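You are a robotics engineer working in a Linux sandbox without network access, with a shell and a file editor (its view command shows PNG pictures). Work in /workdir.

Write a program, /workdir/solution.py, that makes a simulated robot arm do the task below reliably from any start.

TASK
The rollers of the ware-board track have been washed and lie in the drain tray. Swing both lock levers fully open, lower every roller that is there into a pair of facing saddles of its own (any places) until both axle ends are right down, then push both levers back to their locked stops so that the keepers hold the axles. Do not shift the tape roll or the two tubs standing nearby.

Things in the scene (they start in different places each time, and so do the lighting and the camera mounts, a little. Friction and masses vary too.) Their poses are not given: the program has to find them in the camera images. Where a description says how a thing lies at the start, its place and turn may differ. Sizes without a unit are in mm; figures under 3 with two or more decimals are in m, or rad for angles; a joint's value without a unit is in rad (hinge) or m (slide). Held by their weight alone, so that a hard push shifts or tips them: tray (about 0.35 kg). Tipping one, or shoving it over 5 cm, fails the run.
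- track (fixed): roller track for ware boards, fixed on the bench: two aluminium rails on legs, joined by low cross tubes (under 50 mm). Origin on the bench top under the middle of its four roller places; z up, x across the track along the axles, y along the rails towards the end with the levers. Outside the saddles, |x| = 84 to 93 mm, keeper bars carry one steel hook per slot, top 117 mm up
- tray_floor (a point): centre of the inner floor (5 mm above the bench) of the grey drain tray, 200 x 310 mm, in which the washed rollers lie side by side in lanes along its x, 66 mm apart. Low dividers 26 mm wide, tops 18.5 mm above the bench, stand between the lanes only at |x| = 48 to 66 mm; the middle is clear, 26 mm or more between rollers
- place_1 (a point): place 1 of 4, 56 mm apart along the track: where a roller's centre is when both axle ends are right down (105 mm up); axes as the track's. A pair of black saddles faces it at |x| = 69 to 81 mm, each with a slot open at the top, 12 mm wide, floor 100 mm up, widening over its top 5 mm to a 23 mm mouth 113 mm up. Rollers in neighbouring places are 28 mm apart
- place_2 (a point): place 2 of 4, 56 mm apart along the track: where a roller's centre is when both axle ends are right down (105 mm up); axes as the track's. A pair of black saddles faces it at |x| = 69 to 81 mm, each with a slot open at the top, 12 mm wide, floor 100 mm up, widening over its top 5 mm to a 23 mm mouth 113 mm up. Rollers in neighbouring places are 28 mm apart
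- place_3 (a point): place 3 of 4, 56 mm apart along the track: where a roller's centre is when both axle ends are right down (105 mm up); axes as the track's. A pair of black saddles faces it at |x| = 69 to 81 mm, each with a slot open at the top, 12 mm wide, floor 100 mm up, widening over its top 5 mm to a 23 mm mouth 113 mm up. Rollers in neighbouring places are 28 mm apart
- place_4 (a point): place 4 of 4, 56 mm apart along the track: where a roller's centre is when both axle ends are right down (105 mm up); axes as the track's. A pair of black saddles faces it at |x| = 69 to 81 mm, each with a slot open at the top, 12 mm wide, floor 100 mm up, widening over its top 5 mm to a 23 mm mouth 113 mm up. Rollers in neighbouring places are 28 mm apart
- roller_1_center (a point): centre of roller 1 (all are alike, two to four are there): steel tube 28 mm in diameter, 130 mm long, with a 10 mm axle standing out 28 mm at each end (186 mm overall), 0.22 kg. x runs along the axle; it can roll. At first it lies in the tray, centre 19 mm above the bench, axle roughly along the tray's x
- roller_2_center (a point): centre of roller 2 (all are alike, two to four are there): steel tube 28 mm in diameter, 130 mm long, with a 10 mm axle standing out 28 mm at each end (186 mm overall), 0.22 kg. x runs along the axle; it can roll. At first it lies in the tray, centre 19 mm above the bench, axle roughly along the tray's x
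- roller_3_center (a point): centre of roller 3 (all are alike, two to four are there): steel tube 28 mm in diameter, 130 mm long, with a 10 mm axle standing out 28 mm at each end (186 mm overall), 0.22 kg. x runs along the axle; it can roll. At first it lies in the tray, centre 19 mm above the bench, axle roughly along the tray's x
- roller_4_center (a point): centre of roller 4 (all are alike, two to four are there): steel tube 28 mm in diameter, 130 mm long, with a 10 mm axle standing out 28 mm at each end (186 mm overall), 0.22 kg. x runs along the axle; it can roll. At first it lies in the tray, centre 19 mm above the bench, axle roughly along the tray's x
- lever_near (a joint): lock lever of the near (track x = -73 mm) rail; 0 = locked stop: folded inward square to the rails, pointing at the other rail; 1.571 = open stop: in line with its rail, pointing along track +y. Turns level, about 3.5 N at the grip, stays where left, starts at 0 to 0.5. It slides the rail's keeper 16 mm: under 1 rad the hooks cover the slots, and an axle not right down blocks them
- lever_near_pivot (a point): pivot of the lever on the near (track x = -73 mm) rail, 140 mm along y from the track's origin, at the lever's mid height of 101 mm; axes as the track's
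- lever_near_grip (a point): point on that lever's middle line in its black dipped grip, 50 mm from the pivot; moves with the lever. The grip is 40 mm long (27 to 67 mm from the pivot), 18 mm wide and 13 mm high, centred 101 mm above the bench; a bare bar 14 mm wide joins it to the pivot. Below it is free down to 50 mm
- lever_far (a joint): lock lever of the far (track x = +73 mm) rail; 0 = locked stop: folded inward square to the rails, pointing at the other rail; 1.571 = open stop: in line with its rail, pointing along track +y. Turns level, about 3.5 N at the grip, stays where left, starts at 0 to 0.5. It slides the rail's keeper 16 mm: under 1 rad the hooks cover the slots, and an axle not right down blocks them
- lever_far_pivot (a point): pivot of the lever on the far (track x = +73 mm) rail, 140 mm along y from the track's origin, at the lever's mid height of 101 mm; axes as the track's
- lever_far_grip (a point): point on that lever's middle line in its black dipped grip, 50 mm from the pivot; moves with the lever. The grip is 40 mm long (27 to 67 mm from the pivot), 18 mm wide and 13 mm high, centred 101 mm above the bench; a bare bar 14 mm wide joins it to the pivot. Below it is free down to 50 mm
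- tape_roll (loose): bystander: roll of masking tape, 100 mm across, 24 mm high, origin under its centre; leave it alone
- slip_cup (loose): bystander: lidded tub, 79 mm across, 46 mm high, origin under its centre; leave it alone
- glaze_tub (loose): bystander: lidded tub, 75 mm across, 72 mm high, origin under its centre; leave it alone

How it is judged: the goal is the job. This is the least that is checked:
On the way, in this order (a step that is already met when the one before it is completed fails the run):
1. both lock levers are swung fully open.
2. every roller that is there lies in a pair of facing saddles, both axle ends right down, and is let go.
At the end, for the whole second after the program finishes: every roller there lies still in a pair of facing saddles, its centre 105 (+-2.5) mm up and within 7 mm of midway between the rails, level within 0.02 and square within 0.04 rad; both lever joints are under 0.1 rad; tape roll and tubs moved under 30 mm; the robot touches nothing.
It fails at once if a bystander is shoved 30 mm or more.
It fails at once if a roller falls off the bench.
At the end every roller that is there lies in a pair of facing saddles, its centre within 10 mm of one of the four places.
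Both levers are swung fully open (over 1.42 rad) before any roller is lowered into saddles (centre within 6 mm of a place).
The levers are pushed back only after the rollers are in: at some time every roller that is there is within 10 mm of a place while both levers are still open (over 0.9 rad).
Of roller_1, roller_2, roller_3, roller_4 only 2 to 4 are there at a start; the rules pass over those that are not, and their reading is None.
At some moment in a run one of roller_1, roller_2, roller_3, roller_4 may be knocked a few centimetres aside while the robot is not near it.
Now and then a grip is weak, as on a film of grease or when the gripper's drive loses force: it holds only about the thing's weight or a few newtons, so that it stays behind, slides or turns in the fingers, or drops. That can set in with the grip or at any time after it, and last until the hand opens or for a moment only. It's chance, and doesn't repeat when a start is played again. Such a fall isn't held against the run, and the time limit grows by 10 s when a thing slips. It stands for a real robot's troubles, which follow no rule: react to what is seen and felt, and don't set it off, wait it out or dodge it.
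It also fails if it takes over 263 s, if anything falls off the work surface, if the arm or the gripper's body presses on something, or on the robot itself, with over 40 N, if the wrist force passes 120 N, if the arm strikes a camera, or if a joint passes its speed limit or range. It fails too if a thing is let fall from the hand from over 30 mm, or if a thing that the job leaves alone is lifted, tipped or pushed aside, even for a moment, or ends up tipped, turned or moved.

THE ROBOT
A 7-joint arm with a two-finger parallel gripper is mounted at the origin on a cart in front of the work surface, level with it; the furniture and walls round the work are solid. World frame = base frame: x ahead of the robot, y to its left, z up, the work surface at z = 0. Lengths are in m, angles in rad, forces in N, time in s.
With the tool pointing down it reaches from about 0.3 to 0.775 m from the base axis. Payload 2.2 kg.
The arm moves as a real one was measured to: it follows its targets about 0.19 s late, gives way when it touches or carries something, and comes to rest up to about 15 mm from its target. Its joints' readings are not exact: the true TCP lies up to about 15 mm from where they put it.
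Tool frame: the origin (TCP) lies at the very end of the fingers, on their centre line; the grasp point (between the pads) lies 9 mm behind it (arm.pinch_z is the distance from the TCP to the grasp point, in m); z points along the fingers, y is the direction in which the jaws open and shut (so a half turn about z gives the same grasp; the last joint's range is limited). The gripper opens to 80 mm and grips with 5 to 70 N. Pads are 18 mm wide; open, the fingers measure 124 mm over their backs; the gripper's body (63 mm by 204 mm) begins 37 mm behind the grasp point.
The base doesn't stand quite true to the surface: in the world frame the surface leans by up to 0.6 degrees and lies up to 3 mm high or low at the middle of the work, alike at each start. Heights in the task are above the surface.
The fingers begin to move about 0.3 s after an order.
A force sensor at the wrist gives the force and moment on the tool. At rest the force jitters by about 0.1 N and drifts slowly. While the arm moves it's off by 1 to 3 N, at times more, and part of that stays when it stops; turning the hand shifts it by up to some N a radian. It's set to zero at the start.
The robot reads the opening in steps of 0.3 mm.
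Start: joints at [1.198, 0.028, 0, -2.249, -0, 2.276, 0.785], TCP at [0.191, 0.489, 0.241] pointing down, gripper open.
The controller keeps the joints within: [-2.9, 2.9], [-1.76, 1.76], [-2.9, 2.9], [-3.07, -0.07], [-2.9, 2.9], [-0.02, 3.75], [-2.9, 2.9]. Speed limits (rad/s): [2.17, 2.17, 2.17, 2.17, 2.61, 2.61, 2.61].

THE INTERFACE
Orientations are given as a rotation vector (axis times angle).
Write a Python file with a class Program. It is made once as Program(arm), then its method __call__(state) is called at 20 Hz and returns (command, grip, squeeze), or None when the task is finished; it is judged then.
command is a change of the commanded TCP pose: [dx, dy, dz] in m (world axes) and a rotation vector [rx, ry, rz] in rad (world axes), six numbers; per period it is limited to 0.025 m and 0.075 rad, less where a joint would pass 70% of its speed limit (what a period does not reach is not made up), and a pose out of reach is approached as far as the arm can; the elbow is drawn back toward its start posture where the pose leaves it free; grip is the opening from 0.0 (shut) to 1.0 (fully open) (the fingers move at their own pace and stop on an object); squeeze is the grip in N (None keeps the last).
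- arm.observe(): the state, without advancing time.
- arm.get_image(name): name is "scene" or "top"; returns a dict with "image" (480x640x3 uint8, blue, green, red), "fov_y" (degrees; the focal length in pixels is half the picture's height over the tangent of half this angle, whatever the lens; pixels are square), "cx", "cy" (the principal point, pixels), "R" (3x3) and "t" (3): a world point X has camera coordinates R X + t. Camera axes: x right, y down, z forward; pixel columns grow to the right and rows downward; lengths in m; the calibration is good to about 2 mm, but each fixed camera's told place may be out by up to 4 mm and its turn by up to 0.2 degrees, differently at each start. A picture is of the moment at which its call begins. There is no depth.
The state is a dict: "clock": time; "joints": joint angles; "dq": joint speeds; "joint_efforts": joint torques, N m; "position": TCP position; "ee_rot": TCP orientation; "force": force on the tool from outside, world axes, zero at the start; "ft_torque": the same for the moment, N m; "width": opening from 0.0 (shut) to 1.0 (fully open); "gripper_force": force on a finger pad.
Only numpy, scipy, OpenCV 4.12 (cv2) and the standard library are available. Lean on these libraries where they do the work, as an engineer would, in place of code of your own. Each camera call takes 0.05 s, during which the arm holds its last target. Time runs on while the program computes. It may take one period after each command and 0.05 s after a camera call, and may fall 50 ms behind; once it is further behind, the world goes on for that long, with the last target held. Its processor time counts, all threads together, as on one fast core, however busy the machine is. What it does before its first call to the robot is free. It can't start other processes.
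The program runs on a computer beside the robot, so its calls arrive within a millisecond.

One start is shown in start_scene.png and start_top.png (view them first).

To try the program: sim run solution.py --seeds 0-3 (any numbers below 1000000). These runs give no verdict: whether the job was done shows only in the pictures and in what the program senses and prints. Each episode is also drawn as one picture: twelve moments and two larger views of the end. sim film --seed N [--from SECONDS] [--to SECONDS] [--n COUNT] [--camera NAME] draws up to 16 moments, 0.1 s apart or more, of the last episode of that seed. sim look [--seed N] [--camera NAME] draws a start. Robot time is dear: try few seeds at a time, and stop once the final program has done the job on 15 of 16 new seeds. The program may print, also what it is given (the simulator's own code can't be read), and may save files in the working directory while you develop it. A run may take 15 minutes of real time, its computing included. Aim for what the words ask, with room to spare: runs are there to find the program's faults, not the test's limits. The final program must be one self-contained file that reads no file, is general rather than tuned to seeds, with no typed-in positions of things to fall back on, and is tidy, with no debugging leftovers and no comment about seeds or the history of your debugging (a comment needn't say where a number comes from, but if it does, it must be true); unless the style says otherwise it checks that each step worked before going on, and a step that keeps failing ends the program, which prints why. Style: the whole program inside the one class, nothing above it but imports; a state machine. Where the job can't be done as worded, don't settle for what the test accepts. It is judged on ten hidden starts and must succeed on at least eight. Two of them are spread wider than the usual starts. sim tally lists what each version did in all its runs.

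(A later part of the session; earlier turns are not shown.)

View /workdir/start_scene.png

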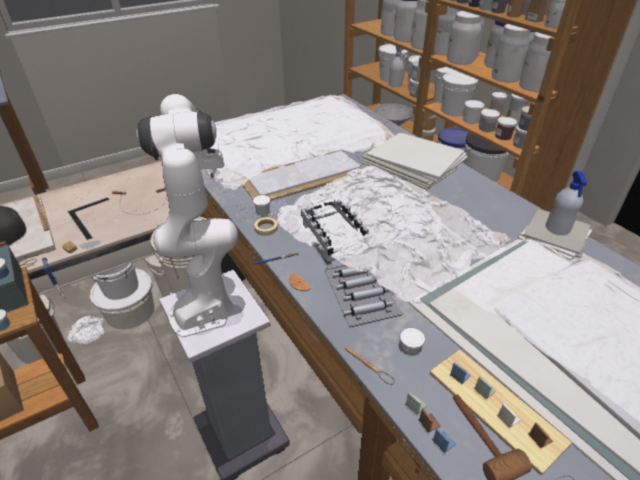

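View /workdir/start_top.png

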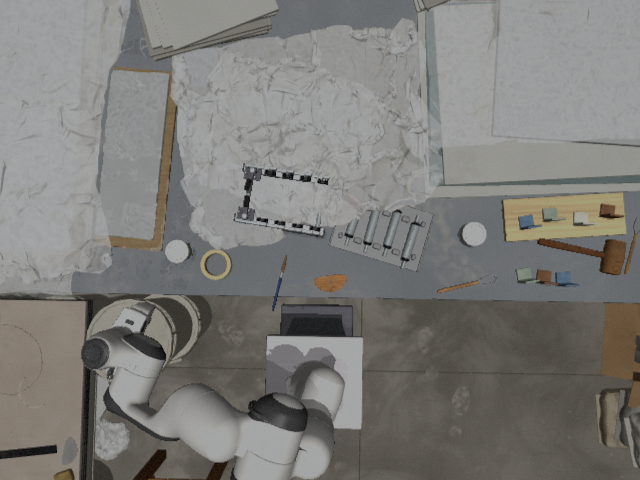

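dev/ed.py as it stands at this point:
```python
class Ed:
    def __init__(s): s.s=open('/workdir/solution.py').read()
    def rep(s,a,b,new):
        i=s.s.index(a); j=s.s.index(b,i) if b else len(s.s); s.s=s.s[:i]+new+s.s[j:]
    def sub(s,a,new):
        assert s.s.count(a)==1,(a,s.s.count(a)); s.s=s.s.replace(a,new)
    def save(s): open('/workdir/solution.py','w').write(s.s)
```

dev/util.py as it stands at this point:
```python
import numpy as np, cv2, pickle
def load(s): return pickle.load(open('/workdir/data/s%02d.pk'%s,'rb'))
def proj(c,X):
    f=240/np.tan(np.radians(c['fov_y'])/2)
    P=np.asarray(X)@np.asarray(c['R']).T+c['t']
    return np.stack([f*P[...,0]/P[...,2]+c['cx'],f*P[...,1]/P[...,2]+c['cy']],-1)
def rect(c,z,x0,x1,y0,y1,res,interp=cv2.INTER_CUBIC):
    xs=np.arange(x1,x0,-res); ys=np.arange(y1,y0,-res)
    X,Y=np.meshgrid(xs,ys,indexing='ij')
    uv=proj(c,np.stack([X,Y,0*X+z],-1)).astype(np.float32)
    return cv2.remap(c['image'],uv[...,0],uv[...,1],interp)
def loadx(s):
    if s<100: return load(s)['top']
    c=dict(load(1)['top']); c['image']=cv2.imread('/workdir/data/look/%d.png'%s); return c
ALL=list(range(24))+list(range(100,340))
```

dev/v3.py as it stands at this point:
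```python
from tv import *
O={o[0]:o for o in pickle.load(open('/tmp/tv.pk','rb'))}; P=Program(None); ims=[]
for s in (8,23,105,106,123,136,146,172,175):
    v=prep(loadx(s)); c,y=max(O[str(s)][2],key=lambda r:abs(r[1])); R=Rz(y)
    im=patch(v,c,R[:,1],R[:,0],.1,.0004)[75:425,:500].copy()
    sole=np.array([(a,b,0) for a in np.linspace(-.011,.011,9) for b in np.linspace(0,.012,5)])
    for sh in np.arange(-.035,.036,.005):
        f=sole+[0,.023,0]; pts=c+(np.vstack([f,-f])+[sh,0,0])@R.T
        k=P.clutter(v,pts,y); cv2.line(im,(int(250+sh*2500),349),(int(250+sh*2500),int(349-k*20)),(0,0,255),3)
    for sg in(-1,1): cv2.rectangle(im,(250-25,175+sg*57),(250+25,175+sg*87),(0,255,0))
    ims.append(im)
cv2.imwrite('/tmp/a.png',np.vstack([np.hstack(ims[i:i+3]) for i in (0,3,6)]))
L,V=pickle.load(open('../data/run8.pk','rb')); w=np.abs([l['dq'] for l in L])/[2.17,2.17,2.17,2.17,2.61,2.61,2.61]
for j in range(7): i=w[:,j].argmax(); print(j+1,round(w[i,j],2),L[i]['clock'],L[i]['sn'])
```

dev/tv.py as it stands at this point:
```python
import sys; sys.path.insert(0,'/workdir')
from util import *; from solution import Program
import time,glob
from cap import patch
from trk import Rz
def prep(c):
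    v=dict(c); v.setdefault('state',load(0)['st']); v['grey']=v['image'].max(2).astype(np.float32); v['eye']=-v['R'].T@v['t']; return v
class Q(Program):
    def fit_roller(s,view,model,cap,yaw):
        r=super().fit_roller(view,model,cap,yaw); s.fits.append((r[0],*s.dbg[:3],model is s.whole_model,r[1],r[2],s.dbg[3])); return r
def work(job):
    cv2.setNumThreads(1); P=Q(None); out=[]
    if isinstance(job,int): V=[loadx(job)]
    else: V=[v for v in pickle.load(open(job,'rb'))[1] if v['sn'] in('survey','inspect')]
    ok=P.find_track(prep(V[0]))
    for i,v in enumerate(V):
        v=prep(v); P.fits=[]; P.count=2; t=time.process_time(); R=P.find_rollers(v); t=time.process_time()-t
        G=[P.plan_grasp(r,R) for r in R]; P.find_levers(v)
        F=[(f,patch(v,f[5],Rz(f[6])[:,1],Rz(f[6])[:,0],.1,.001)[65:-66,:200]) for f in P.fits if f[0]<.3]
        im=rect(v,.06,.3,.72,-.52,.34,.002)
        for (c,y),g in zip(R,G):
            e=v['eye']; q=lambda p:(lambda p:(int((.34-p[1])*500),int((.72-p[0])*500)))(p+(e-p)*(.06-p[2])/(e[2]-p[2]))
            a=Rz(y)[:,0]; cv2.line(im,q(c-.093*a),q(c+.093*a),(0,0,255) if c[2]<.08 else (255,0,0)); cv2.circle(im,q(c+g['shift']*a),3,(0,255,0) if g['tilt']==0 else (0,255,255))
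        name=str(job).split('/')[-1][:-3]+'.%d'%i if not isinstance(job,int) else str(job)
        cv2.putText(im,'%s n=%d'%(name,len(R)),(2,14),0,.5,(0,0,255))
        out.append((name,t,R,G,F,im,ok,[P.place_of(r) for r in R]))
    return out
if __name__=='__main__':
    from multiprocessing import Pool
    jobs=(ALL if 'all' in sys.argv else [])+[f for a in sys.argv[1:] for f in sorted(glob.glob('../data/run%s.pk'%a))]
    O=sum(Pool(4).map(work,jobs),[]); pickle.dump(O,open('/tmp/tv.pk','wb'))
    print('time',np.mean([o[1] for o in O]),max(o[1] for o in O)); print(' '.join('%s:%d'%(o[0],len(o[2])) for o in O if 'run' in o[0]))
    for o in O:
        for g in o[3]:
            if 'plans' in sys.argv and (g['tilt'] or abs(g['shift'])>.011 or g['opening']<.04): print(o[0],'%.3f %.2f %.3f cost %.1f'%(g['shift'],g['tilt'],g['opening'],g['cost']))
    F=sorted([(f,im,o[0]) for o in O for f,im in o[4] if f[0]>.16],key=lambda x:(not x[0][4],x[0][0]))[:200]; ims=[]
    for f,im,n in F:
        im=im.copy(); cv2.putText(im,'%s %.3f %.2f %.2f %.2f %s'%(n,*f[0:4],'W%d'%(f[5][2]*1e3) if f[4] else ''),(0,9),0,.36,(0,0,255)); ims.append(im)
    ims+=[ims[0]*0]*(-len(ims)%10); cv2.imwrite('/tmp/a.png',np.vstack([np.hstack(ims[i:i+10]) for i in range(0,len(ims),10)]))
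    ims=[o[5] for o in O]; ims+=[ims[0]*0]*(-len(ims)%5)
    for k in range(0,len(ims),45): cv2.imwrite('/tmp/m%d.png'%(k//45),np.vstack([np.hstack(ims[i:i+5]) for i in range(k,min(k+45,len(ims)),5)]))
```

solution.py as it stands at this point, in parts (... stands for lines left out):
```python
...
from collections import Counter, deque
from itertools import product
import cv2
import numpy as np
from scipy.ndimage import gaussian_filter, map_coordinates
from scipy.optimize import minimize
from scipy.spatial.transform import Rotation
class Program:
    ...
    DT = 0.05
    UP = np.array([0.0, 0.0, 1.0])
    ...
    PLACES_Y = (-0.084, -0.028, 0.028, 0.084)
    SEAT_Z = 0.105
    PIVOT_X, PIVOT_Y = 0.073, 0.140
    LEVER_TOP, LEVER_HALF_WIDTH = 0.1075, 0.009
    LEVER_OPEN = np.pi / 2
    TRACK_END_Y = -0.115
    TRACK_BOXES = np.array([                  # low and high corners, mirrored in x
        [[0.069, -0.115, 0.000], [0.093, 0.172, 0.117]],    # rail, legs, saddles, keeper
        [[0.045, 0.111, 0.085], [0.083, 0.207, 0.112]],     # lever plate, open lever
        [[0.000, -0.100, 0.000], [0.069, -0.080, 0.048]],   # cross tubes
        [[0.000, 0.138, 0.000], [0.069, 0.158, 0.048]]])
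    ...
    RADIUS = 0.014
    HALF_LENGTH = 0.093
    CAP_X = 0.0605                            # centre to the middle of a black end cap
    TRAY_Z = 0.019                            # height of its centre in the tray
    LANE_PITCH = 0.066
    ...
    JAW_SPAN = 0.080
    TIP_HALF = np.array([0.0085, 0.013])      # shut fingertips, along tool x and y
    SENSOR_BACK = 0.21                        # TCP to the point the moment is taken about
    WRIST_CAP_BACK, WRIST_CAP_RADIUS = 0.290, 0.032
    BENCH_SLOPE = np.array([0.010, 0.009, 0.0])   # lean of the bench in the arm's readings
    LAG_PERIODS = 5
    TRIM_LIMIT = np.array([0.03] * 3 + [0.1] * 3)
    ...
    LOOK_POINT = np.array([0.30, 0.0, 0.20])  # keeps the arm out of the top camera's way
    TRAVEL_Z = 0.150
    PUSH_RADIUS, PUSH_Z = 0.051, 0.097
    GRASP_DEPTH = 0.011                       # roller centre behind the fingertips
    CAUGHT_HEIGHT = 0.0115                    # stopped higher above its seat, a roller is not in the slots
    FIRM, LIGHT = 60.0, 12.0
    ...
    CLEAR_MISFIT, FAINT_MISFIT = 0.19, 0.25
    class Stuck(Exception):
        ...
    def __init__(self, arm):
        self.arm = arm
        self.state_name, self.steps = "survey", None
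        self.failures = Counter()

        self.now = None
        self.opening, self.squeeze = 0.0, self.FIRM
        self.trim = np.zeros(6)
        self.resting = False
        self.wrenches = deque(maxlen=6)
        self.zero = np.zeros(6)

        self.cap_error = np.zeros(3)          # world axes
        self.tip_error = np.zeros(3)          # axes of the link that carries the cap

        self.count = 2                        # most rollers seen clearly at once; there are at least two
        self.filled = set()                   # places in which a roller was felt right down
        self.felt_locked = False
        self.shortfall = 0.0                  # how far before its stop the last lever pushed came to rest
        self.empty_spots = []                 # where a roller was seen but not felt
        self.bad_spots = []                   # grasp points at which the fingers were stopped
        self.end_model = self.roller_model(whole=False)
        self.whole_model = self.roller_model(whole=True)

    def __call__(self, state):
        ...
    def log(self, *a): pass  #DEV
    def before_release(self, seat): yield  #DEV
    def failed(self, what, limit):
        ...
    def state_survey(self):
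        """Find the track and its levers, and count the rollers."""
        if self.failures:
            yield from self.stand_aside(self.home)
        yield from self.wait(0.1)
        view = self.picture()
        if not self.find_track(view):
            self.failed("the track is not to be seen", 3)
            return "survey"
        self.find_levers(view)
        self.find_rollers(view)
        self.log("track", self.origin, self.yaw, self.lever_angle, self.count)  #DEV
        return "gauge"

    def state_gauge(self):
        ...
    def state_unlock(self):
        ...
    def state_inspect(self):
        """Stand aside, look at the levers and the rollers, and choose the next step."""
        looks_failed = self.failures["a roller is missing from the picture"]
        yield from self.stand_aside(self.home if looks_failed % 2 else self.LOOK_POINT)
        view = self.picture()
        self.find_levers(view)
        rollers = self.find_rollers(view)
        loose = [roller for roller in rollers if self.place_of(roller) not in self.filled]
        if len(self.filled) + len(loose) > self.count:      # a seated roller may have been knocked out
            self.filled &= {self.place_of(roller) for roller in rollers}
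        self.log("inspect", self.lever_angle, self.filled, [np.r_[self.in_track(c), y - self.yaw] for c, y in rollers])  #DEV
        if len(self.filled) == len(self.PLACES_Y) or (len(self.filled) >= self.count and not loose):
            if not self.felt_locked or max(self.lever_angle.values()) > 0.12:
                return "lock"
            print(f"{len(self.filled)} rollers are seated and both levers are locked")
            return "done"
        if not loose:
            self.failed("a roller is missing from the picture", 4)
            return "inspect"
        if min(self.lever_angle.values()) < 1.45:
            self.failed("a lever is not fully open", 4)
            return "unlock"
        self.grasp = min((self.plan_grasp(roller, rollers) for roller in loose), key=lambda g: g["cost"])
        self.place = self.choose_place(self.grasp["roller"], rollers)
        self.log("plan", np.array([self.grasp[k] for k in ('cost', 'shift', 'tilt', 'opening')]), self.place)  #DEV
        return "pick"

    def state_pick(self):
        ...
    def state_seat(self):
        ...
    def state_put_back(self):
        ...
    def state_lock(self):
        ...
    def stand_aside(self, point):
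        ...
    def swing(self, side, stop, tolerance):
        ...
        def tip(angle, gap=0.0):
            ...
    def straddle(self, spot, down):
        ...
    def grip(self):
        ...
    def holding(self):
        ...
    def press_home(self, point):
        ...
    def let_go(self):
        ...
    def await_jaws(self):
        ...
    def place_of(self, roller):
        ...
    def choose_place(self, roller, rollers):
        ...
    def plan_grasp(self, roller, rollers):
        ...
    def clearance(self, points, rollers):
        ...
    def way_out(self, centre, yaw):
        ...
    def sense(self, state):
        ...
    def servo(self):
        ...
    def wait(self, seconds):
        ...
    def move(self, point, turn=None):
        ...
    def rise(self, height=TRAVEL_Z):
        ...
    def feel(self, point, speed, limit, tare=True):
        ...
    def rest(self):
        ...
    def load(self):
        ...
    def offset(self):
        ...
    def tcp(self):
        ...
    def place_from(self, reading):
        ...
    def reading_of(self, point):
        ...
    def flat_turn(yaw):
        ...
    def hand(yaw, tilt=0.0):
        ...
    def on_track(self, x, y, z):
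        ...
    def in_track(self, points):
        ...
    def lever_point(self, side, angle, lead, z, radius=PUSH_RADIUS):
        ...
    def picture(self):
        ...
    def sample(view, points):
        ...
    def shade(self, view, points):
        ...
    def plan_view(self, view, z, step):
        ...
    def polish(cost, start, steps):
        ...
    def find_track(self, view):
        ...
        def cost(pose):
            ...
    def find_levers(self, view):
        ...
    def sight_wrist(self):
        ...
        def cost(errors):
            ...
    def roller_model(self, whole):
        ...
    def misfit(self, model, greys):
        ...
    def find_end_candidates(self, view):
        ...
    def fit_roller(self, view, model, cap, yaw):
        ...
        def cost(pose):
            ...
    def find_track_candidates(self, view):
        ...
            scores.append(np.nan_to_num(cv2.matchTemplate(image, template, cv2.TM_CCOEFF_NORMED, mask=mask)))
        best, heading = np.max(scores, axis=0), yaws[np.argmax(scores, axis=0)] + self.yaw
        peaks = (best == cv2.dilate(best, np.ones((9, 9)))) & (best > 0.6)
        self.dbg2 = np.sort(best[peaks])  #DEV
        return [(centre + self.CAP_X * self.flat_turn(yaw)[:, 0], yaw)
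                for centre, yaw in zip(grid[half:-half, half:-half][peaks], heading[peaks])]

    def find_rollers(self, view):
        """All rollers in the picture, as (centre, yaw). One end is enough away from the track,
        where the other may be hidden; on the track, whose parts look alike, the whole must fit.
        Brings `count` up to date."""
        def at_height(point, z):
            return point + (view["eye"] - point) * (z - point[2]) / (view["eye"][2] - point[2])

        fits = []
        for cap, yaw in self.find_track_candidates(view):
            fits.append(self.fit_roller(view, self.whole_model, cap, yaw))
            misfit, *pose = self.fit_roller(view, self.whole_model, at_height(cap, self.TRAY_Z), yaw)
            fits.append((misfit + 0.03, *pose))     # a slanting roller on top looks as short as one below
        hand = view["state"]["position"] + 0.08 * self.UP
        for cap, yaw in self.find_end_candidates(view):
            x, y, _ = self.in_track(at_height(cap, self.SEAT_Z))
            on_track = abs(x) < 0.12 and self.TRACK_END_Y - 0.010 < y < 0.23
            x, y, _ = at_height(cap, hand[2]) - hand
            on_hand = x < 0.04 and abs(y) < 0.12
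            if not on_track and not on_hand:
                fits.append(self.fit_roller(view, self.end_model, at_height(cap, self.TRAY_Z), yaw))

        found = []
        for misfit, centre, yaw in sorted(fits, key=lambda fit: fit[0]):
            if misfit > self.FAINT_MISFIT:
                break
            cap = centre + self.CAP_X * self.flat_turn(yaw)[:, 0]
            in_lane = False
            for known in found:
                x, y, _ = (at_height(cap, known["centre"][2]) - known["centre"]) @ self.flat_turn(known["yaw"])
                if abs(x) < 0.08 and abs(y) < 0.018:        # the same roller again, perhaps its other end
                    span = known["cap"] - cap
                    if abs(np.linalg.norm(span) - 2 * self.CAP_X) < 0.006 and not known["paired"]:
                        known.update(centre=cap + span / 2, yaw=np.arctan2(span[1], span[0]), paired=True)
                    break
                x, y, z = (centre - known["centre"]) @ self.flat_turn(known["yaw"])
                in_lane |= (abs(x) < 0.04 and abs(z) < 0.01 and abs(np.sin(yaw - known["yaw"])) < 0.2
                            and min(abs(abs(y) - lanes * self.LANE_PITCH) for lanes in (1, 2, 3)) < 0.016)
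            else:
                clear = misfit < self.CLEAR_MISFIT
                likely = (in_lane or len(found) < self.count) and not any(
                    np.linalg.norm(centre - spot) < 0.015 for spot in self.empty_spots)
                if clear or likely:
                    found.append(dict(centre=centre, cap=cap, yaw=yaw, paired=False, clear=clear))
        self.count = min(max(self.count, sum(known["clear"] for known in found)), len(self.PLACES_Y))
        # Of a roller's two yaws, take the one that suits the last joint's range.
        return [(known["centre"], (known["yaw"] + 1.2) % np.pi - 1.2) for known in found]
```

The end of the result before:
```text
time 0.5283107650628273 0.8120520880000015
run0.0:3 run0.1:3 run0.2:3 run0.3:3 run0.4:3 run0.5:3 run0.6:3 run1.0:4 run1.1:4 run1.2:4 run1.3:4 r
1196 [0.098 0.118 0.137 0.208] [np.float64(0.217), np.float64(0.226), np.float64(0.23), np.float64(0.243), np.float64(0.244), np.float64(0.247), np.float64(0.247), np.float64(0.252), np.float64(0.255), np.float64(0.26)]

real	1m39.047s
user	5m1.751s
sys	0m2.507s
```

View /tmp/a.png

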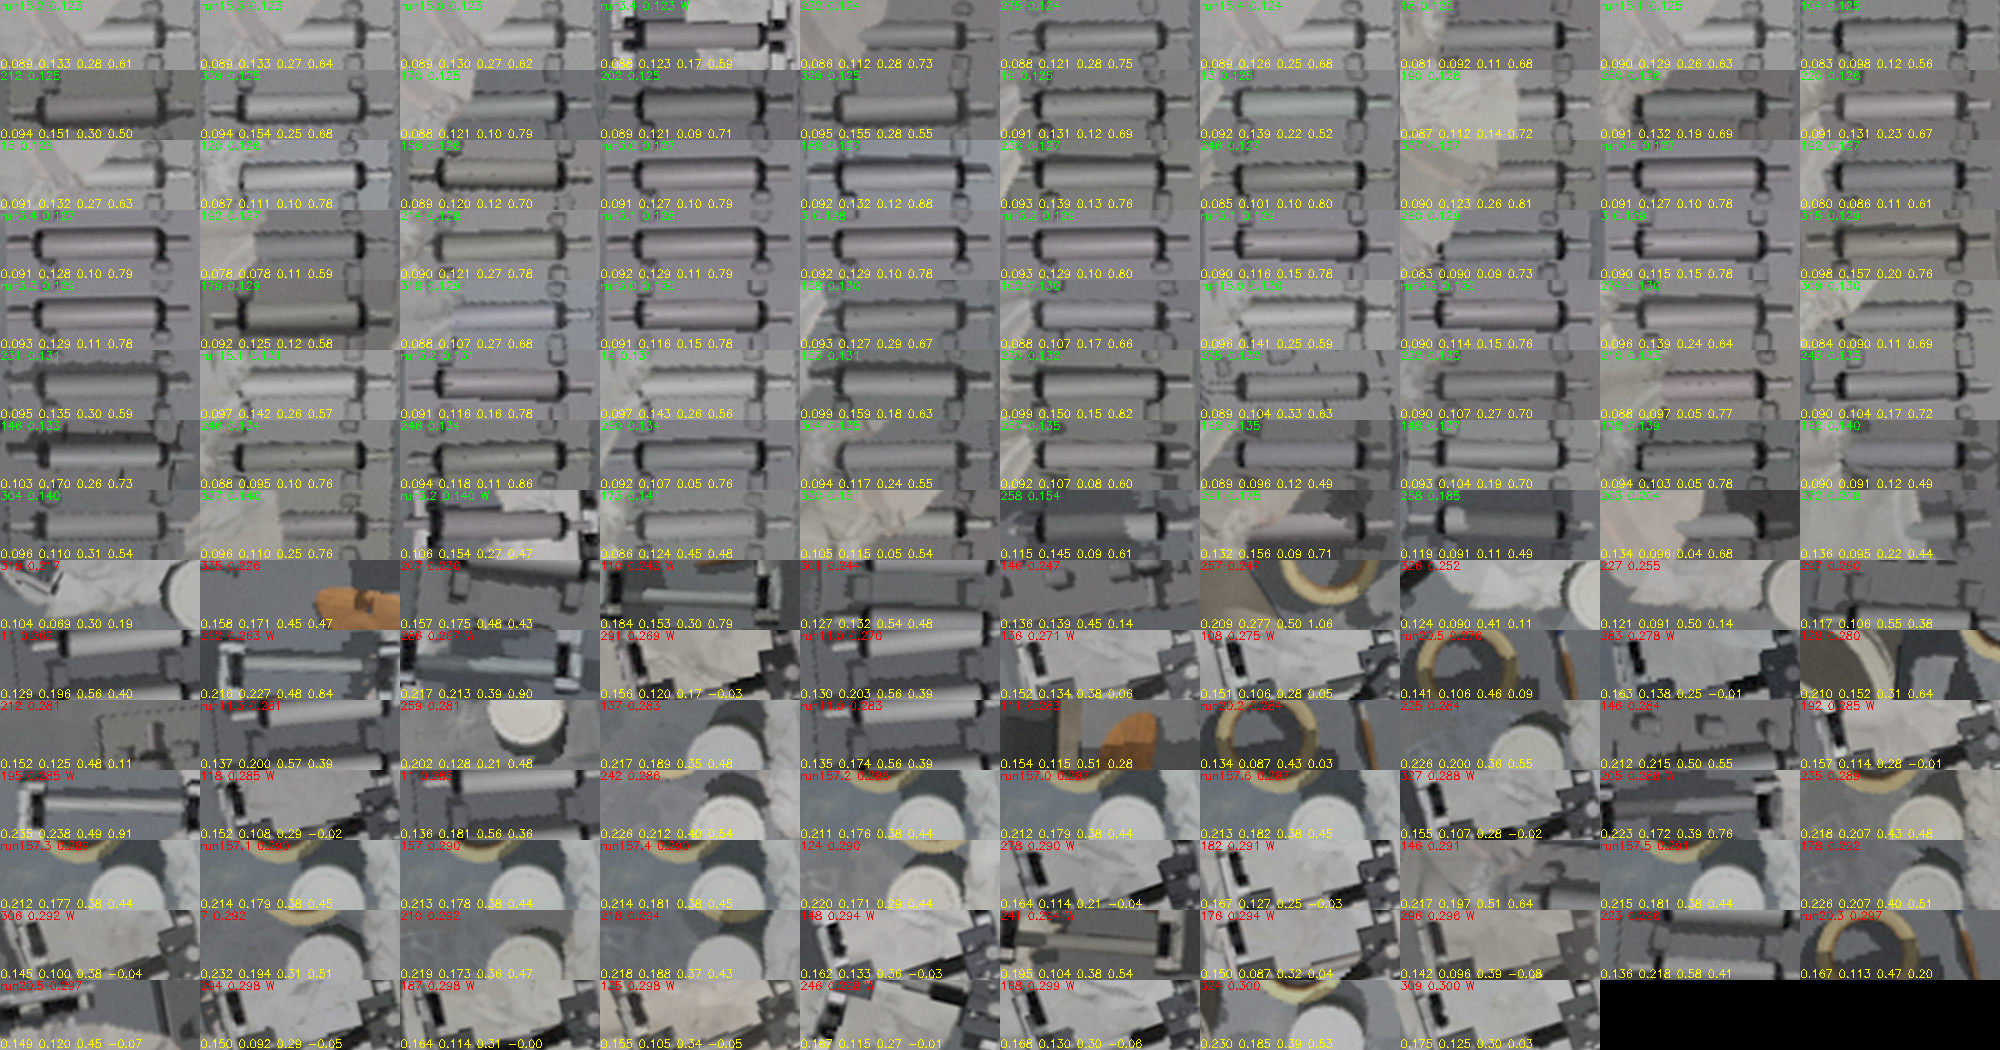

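```bash
cd /workdir/dev; python3 - <<'E'
from ed import Ed
e=Ed()
e.rep('                x, y, z = (centre - known["centre"])','            else:\n                clear','')
e.sub('            in_lane = False\n','')
e.rep('                likely = (in_lane','                if clear or','''                neighbours = self.first_seen + [(known["centre"], known["yaw"]) for known in found]
                likely = len(found) < self.count or self.in_lane(centre, yaw, neighbours)
                likely &= all(np.linalg.norm(centre - spot) > 0.015 for spot in self.empty_spots)
''')
e.sub('''    def find_rollers(self, view):''','''    def in_lane(self, centre, yaw, rollers):
        """Whether a pose lies a whole number of tray lanes beside one of the rollers."""
        for other_centre, other_yaw in rollers:
            x, y, z = (centre - other_centre) @ self.flat_turn(other_yaw)
            off_lane = np.abs(abs(y) - self.LANE_PITCH * np.arange(4)).min()
            if abs(x) < 0.04 and off_lane < 0.016 and abs(z) < 0.01 and abs(np.sin(yaw - other_yaw)) < 0.2:
                return centre[2] < 0.08
        return False

    def find_rollers(self, view):''')
e.sub('''        self.find_levers(view)
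        self.find_rollers(view)''','''        self.find_levers(view)
        self.first_seen = self.find_rollers(view)''')
e.sub('''        self.filled = set()  ''','''        self.first_seen = []                  # rollers in the first picture
        self.filled = set()  ''')
e.save()
from util import *
O=[o for o in pickle.load(open('/tmp/tv.pk','rb')) if o[0].isdigit()]
ims=[]
for o in O:
    im=o[5][20:200,200:420].copy(); cv2.putText(im,o[0],(2,12),0,.4,(0,0,255)); ims.append(im)
for k in range(3):
    J=ims[k*90:k*90+90]; J+=[J[0]*0]*(-len(J)%9); cv2.imwrite('/tmp/m%d.png'%k,np.vstack([np.hstack(J[i:i+9]) for i in range(0,len(J),9)]))
print(sum(not o[6] for o in O),'track failures')
E
```

View /tmp/m0.png

View /tmp/m1.png

View /tmp/m2.png

```text
0 track failures
```

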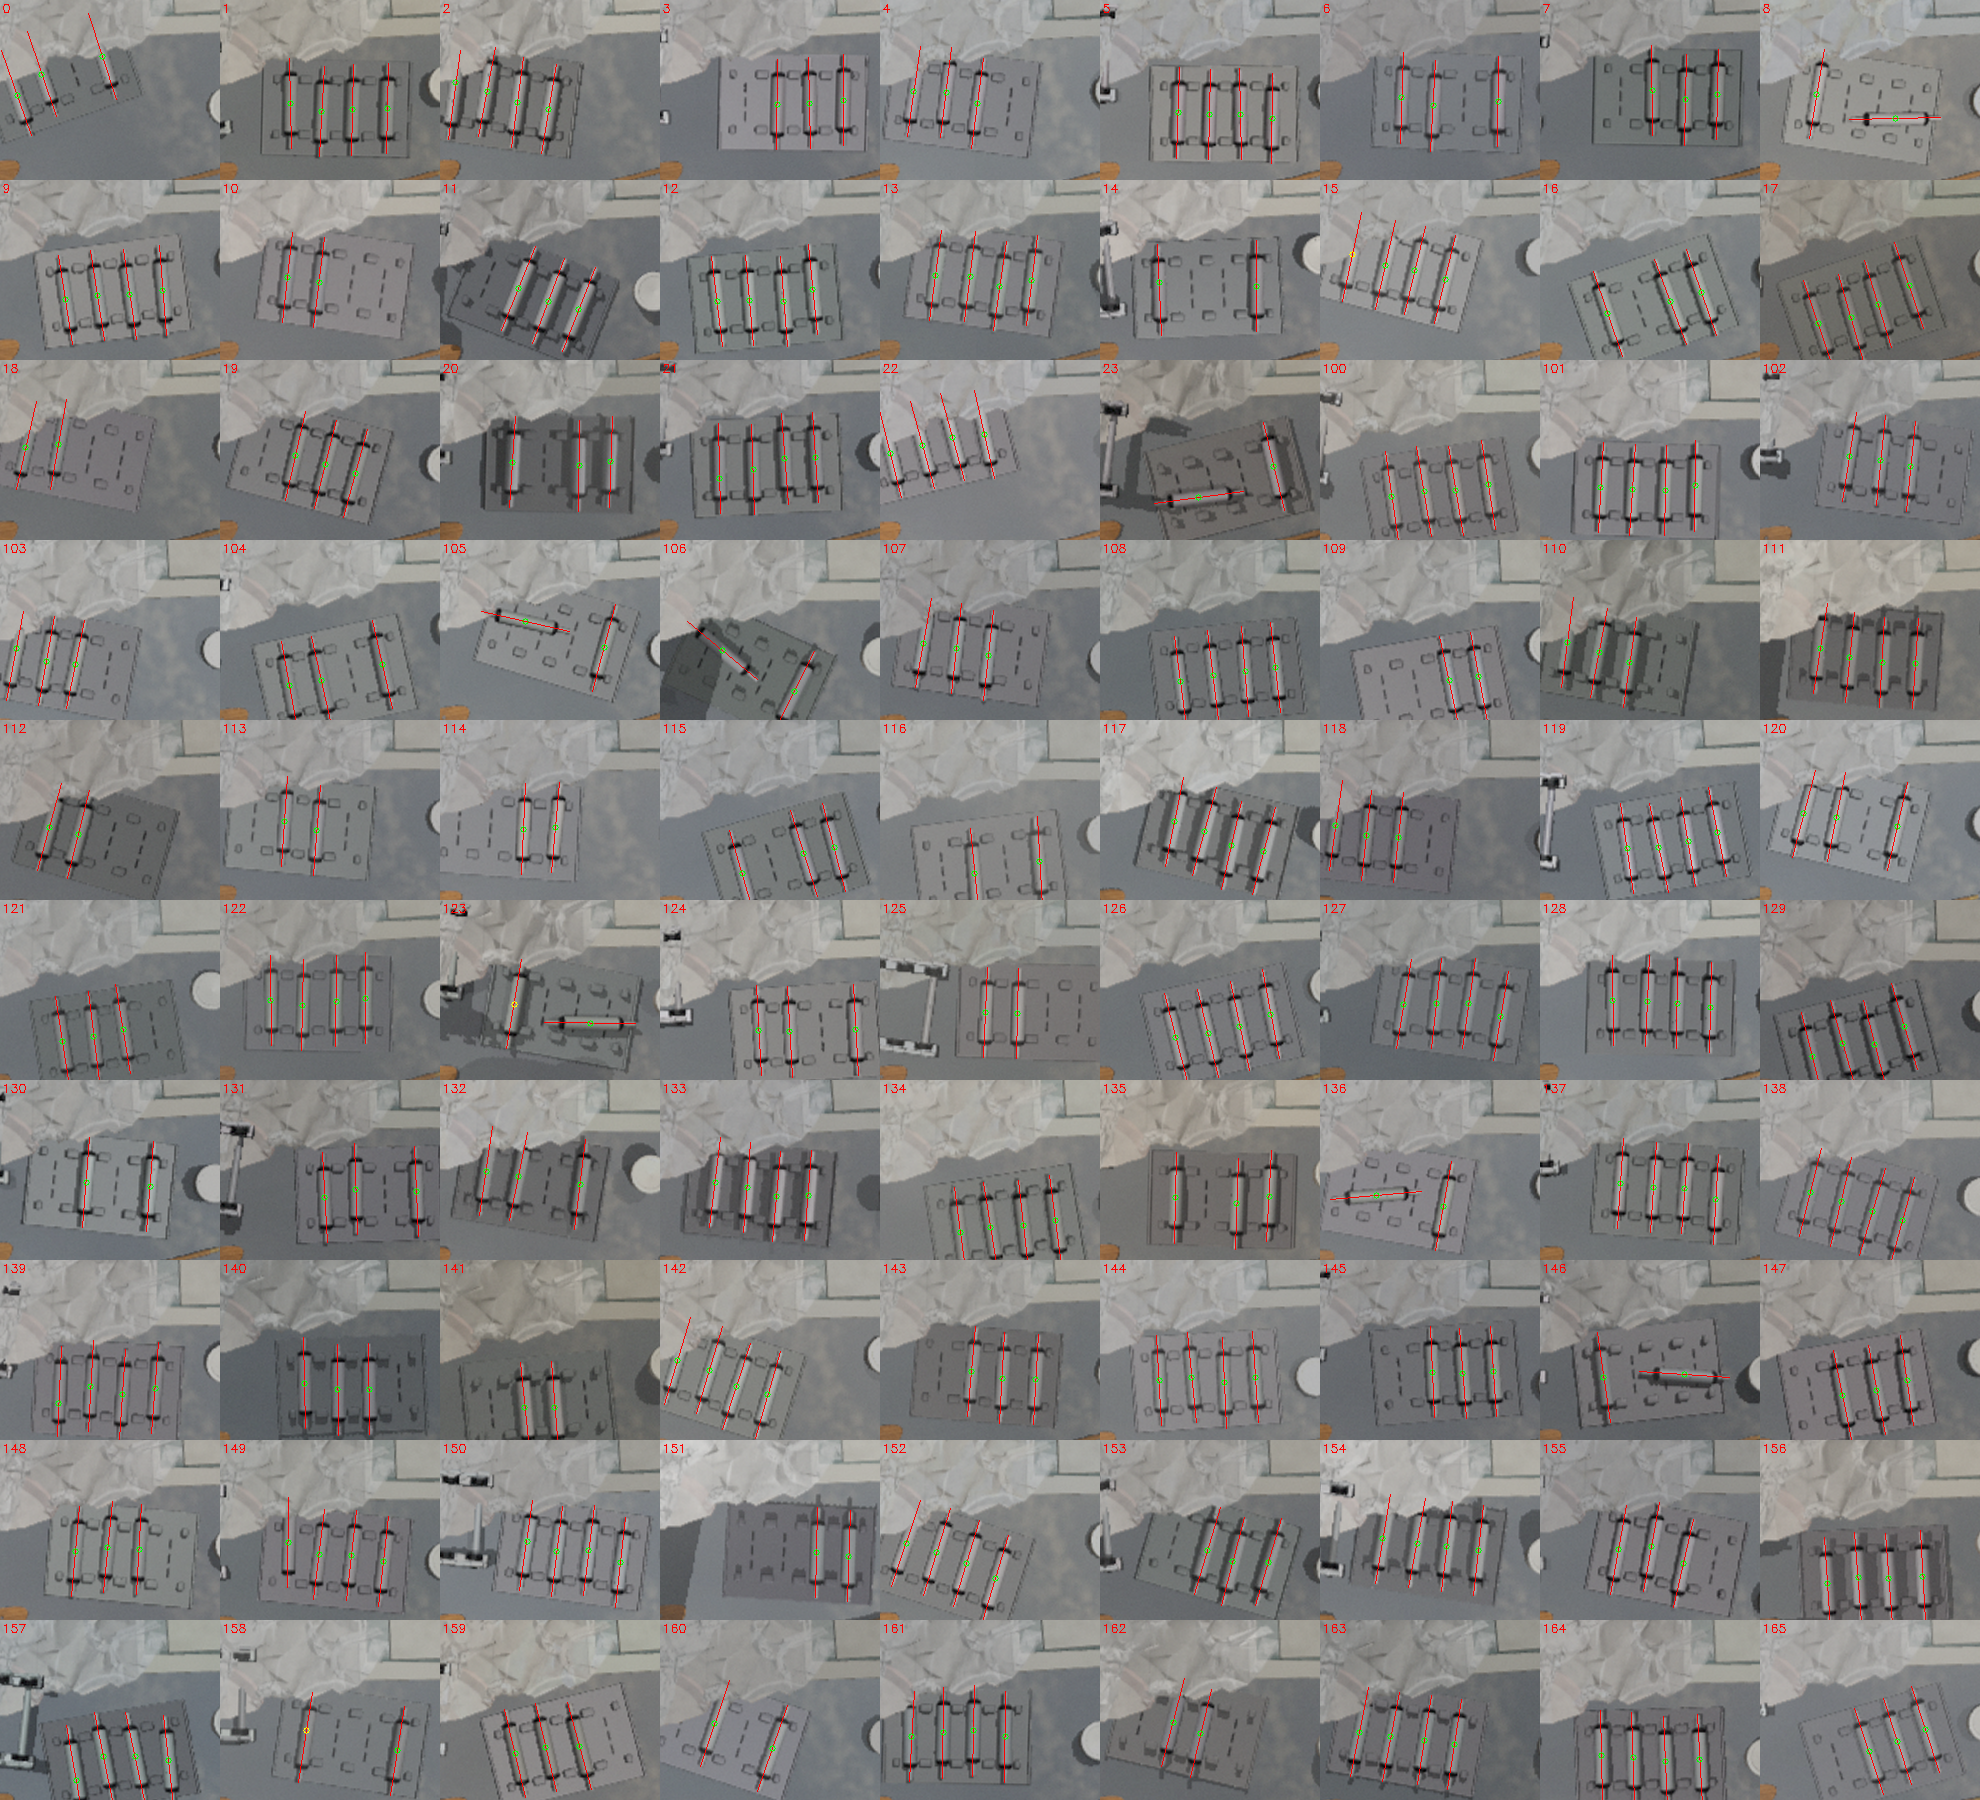

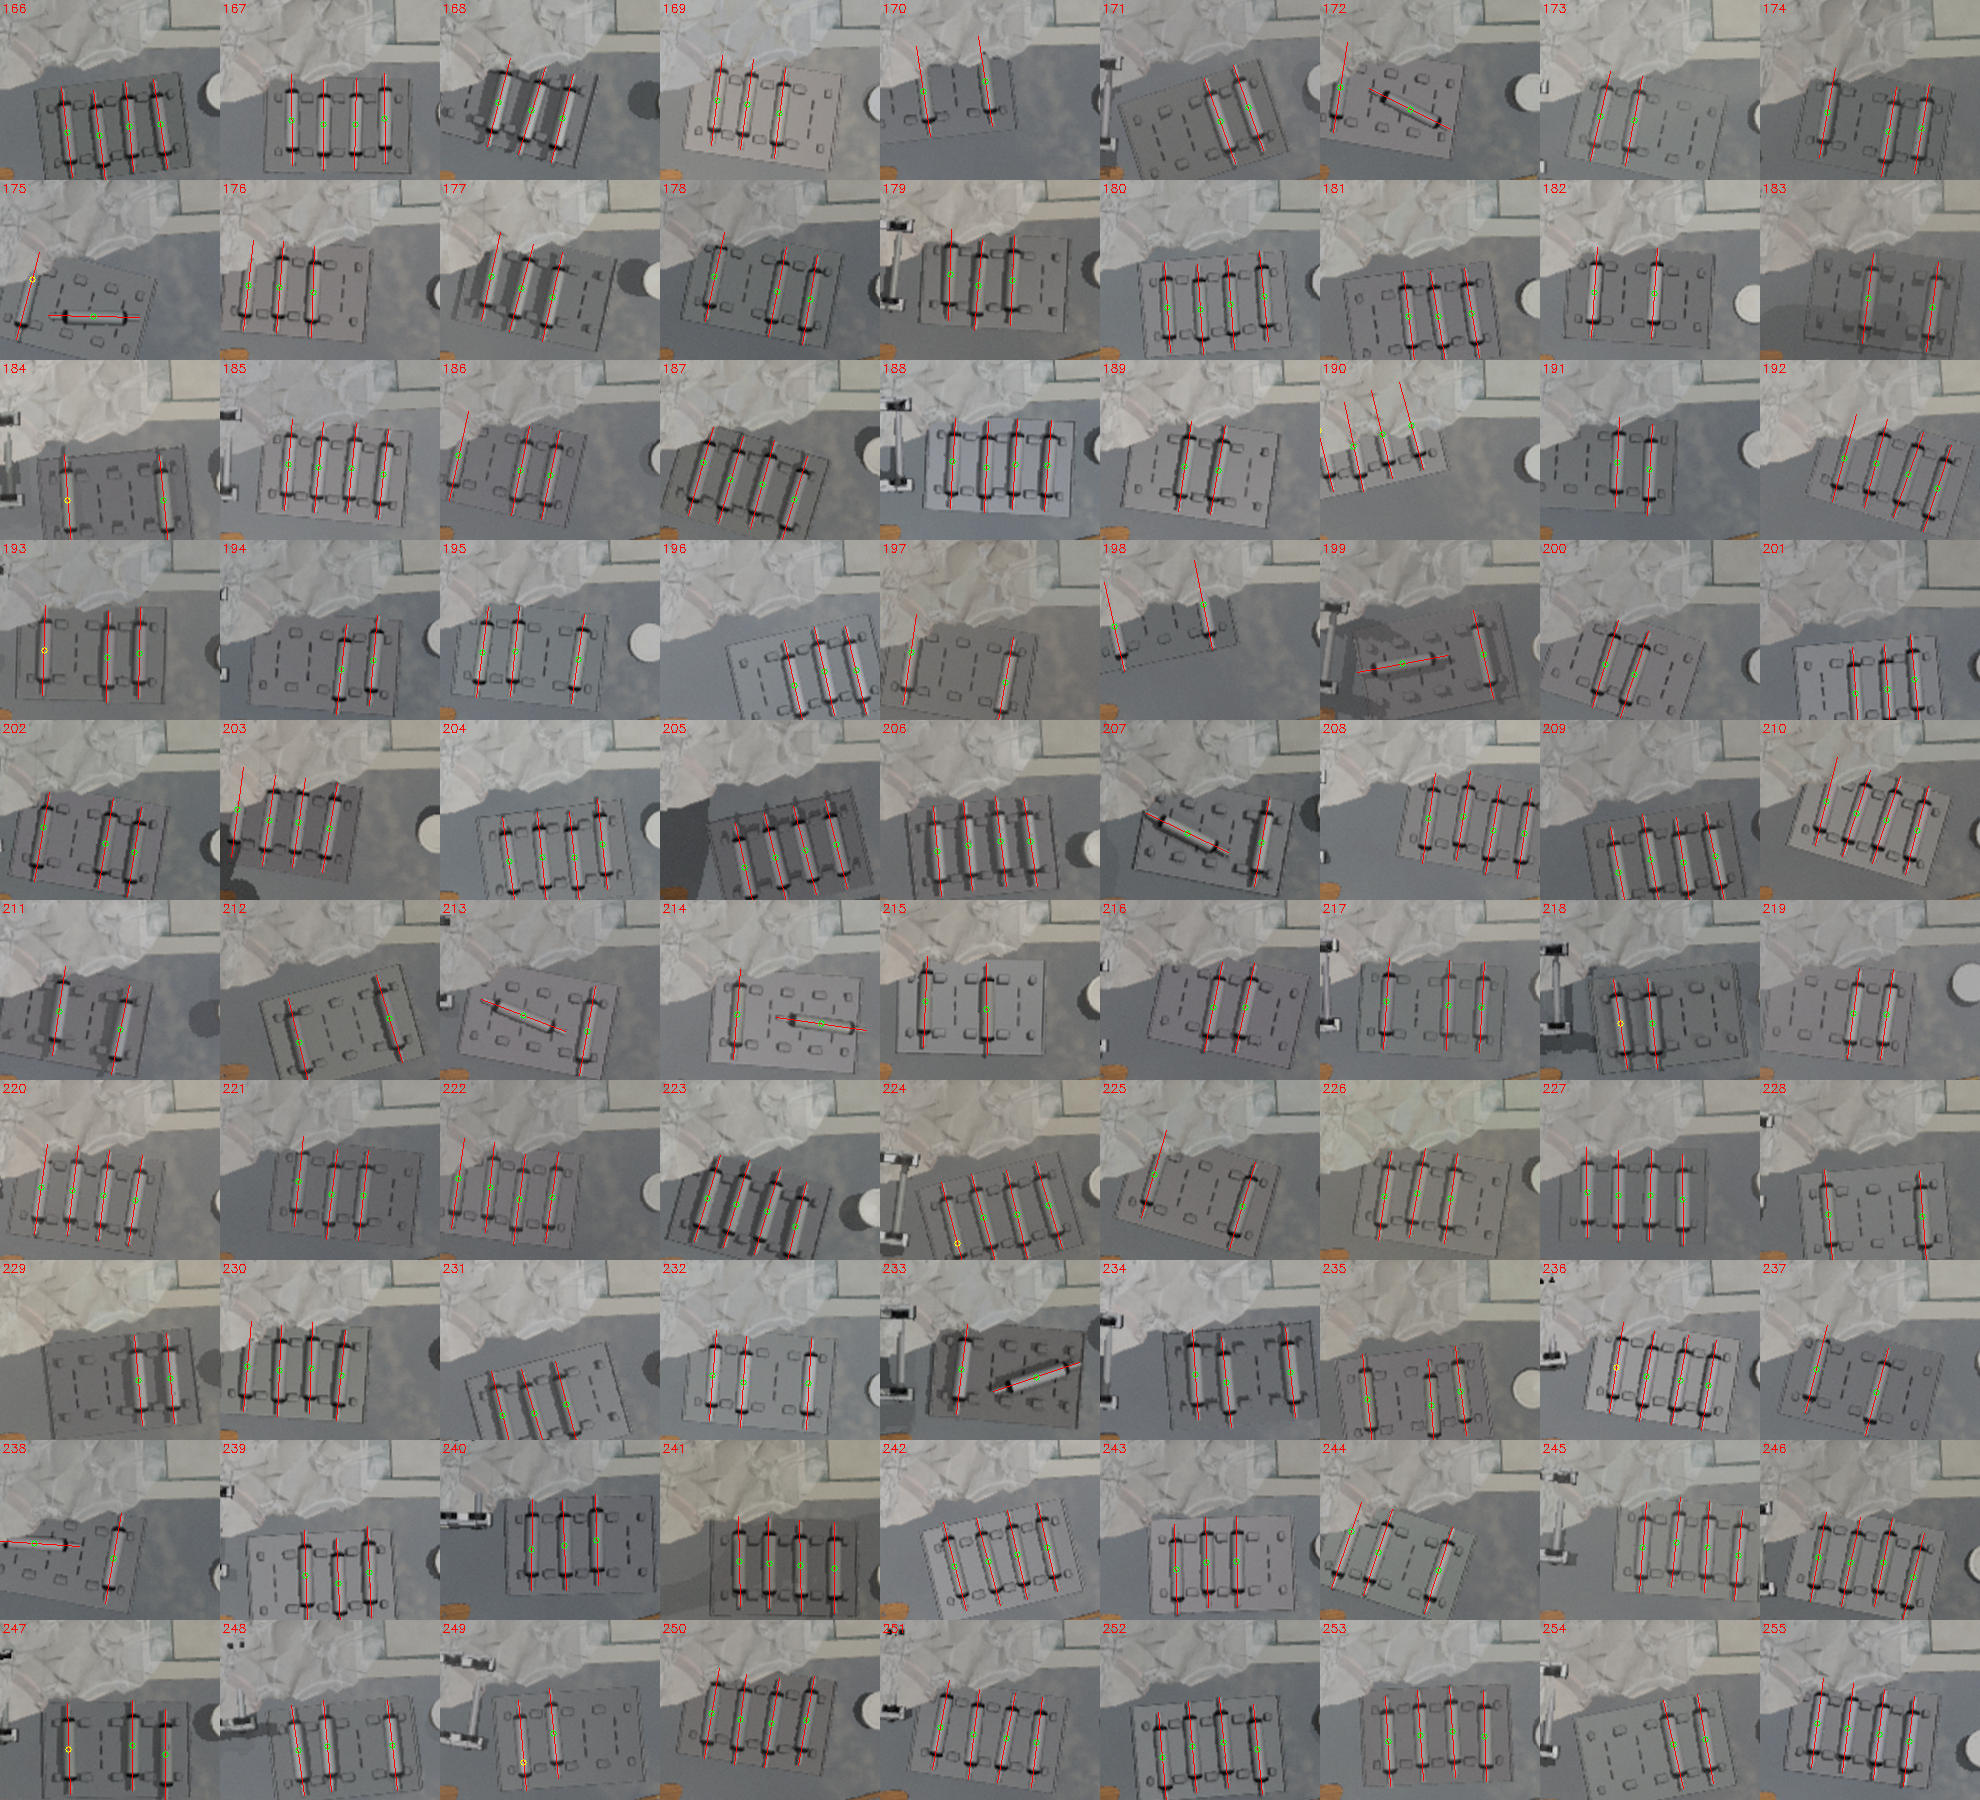

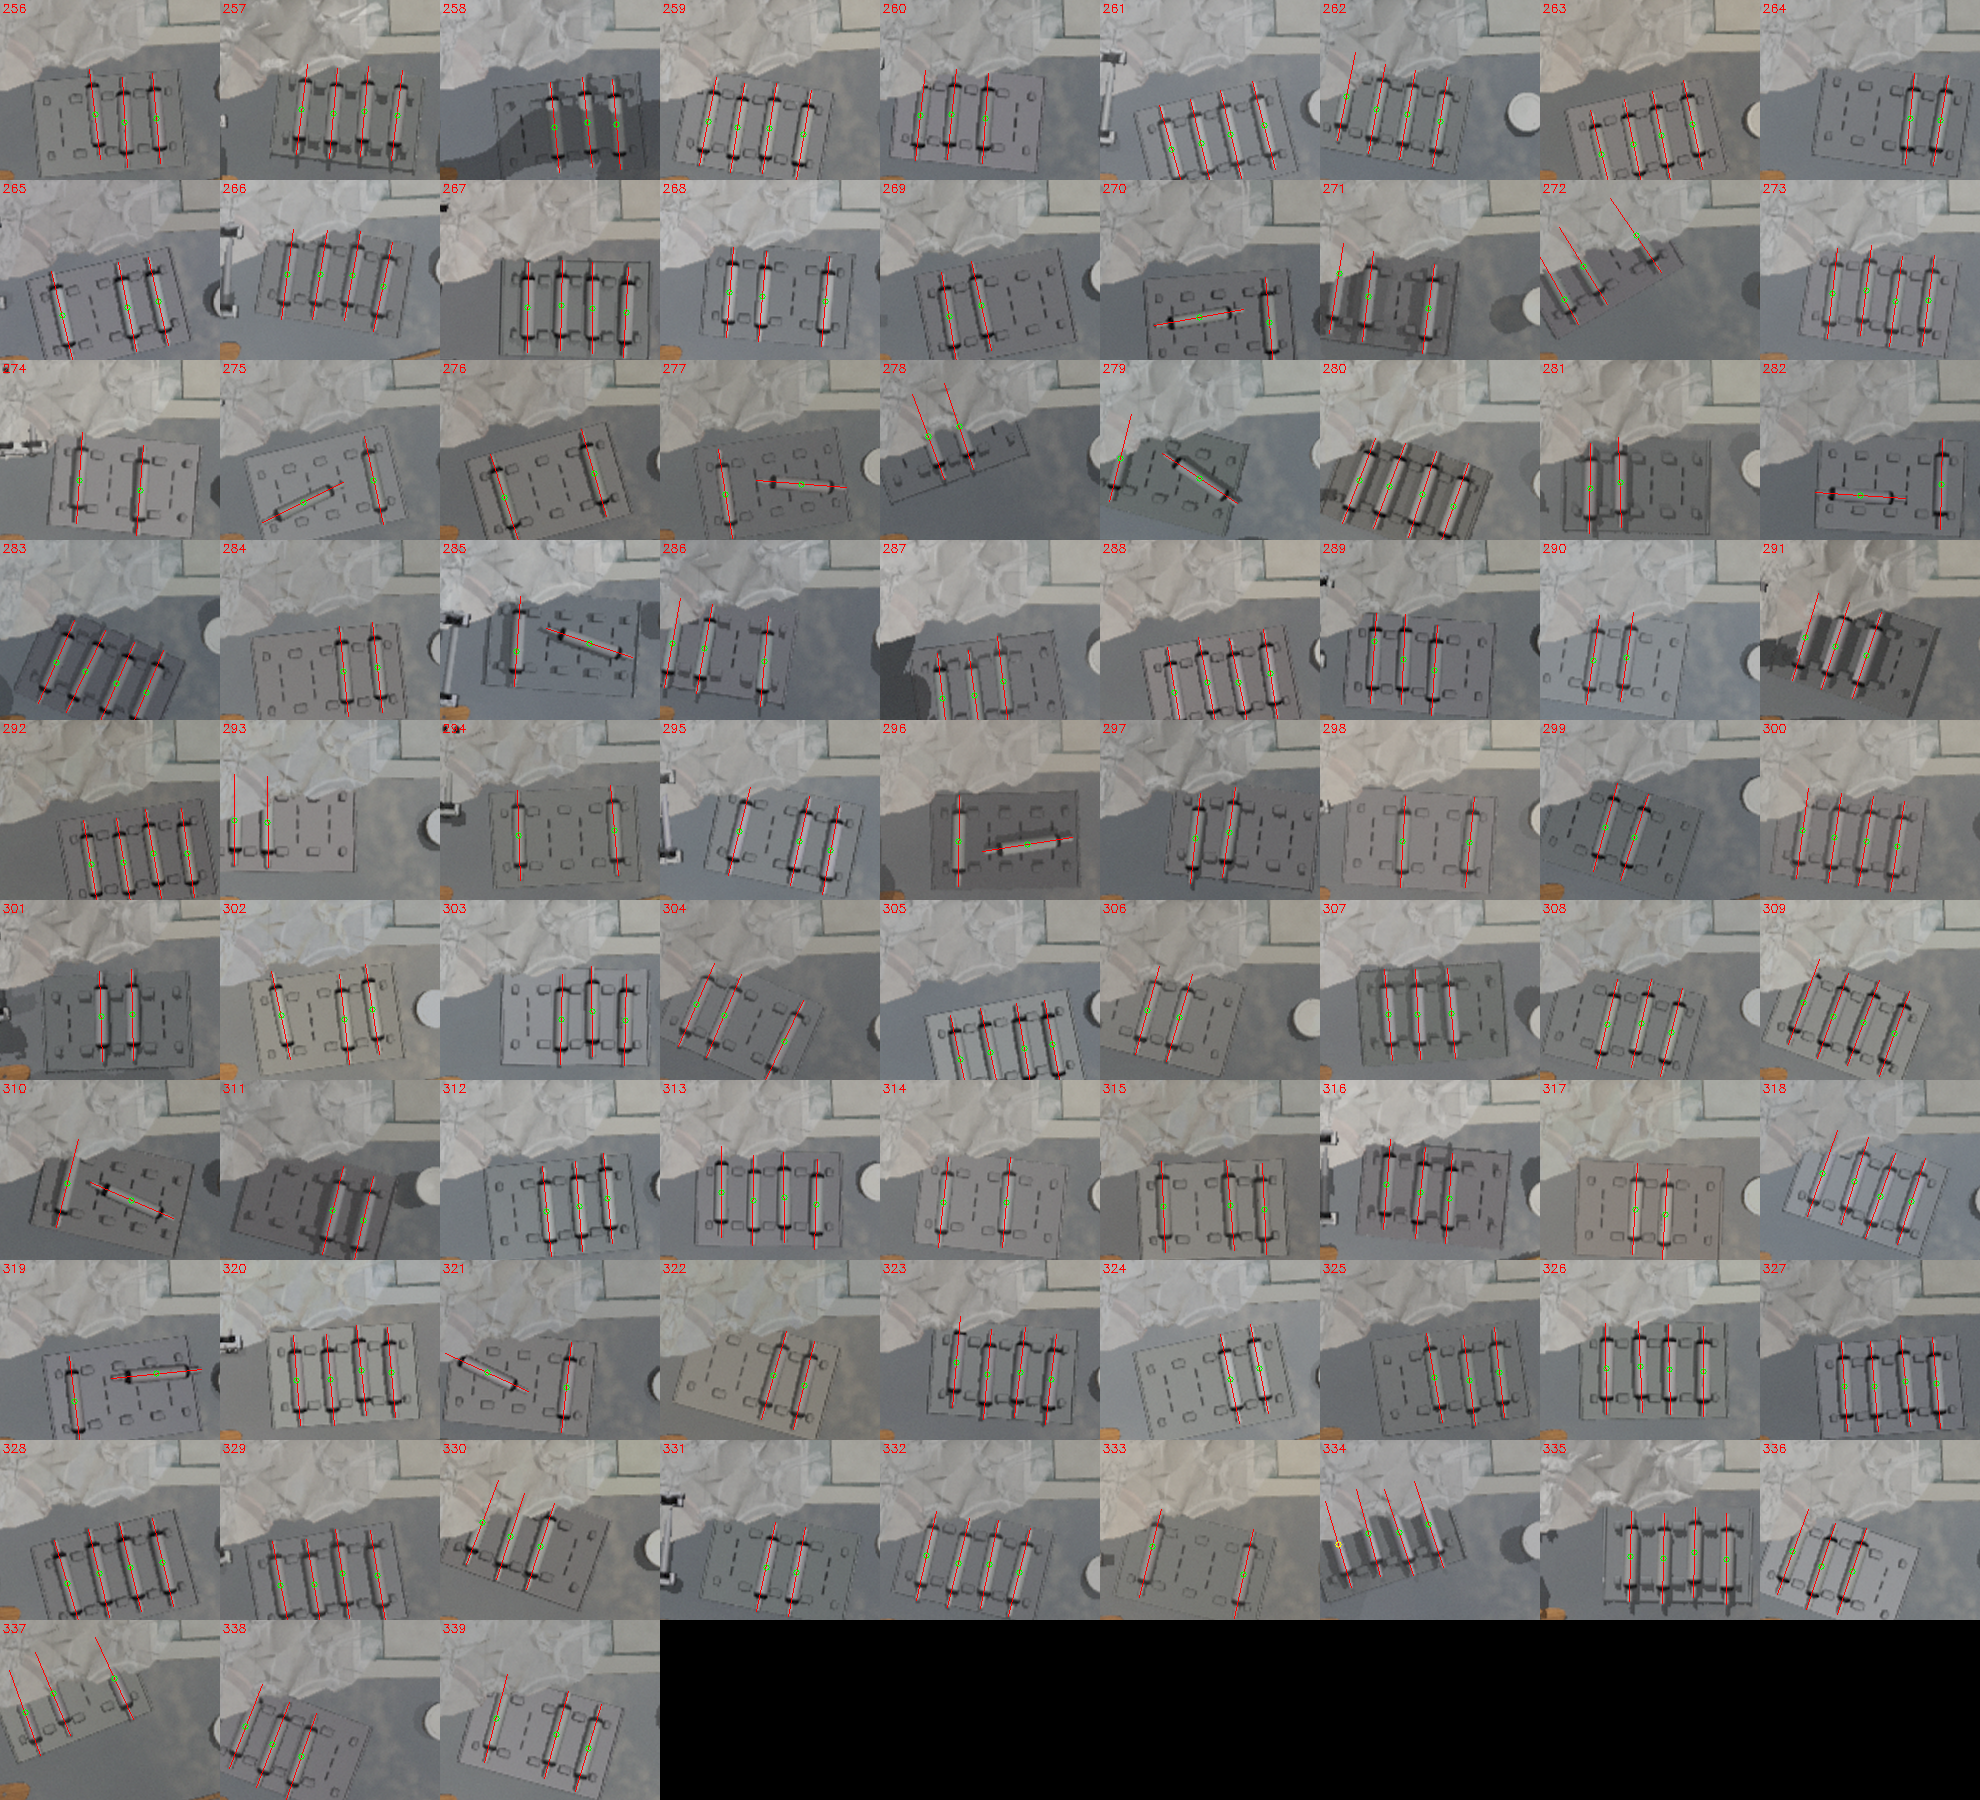

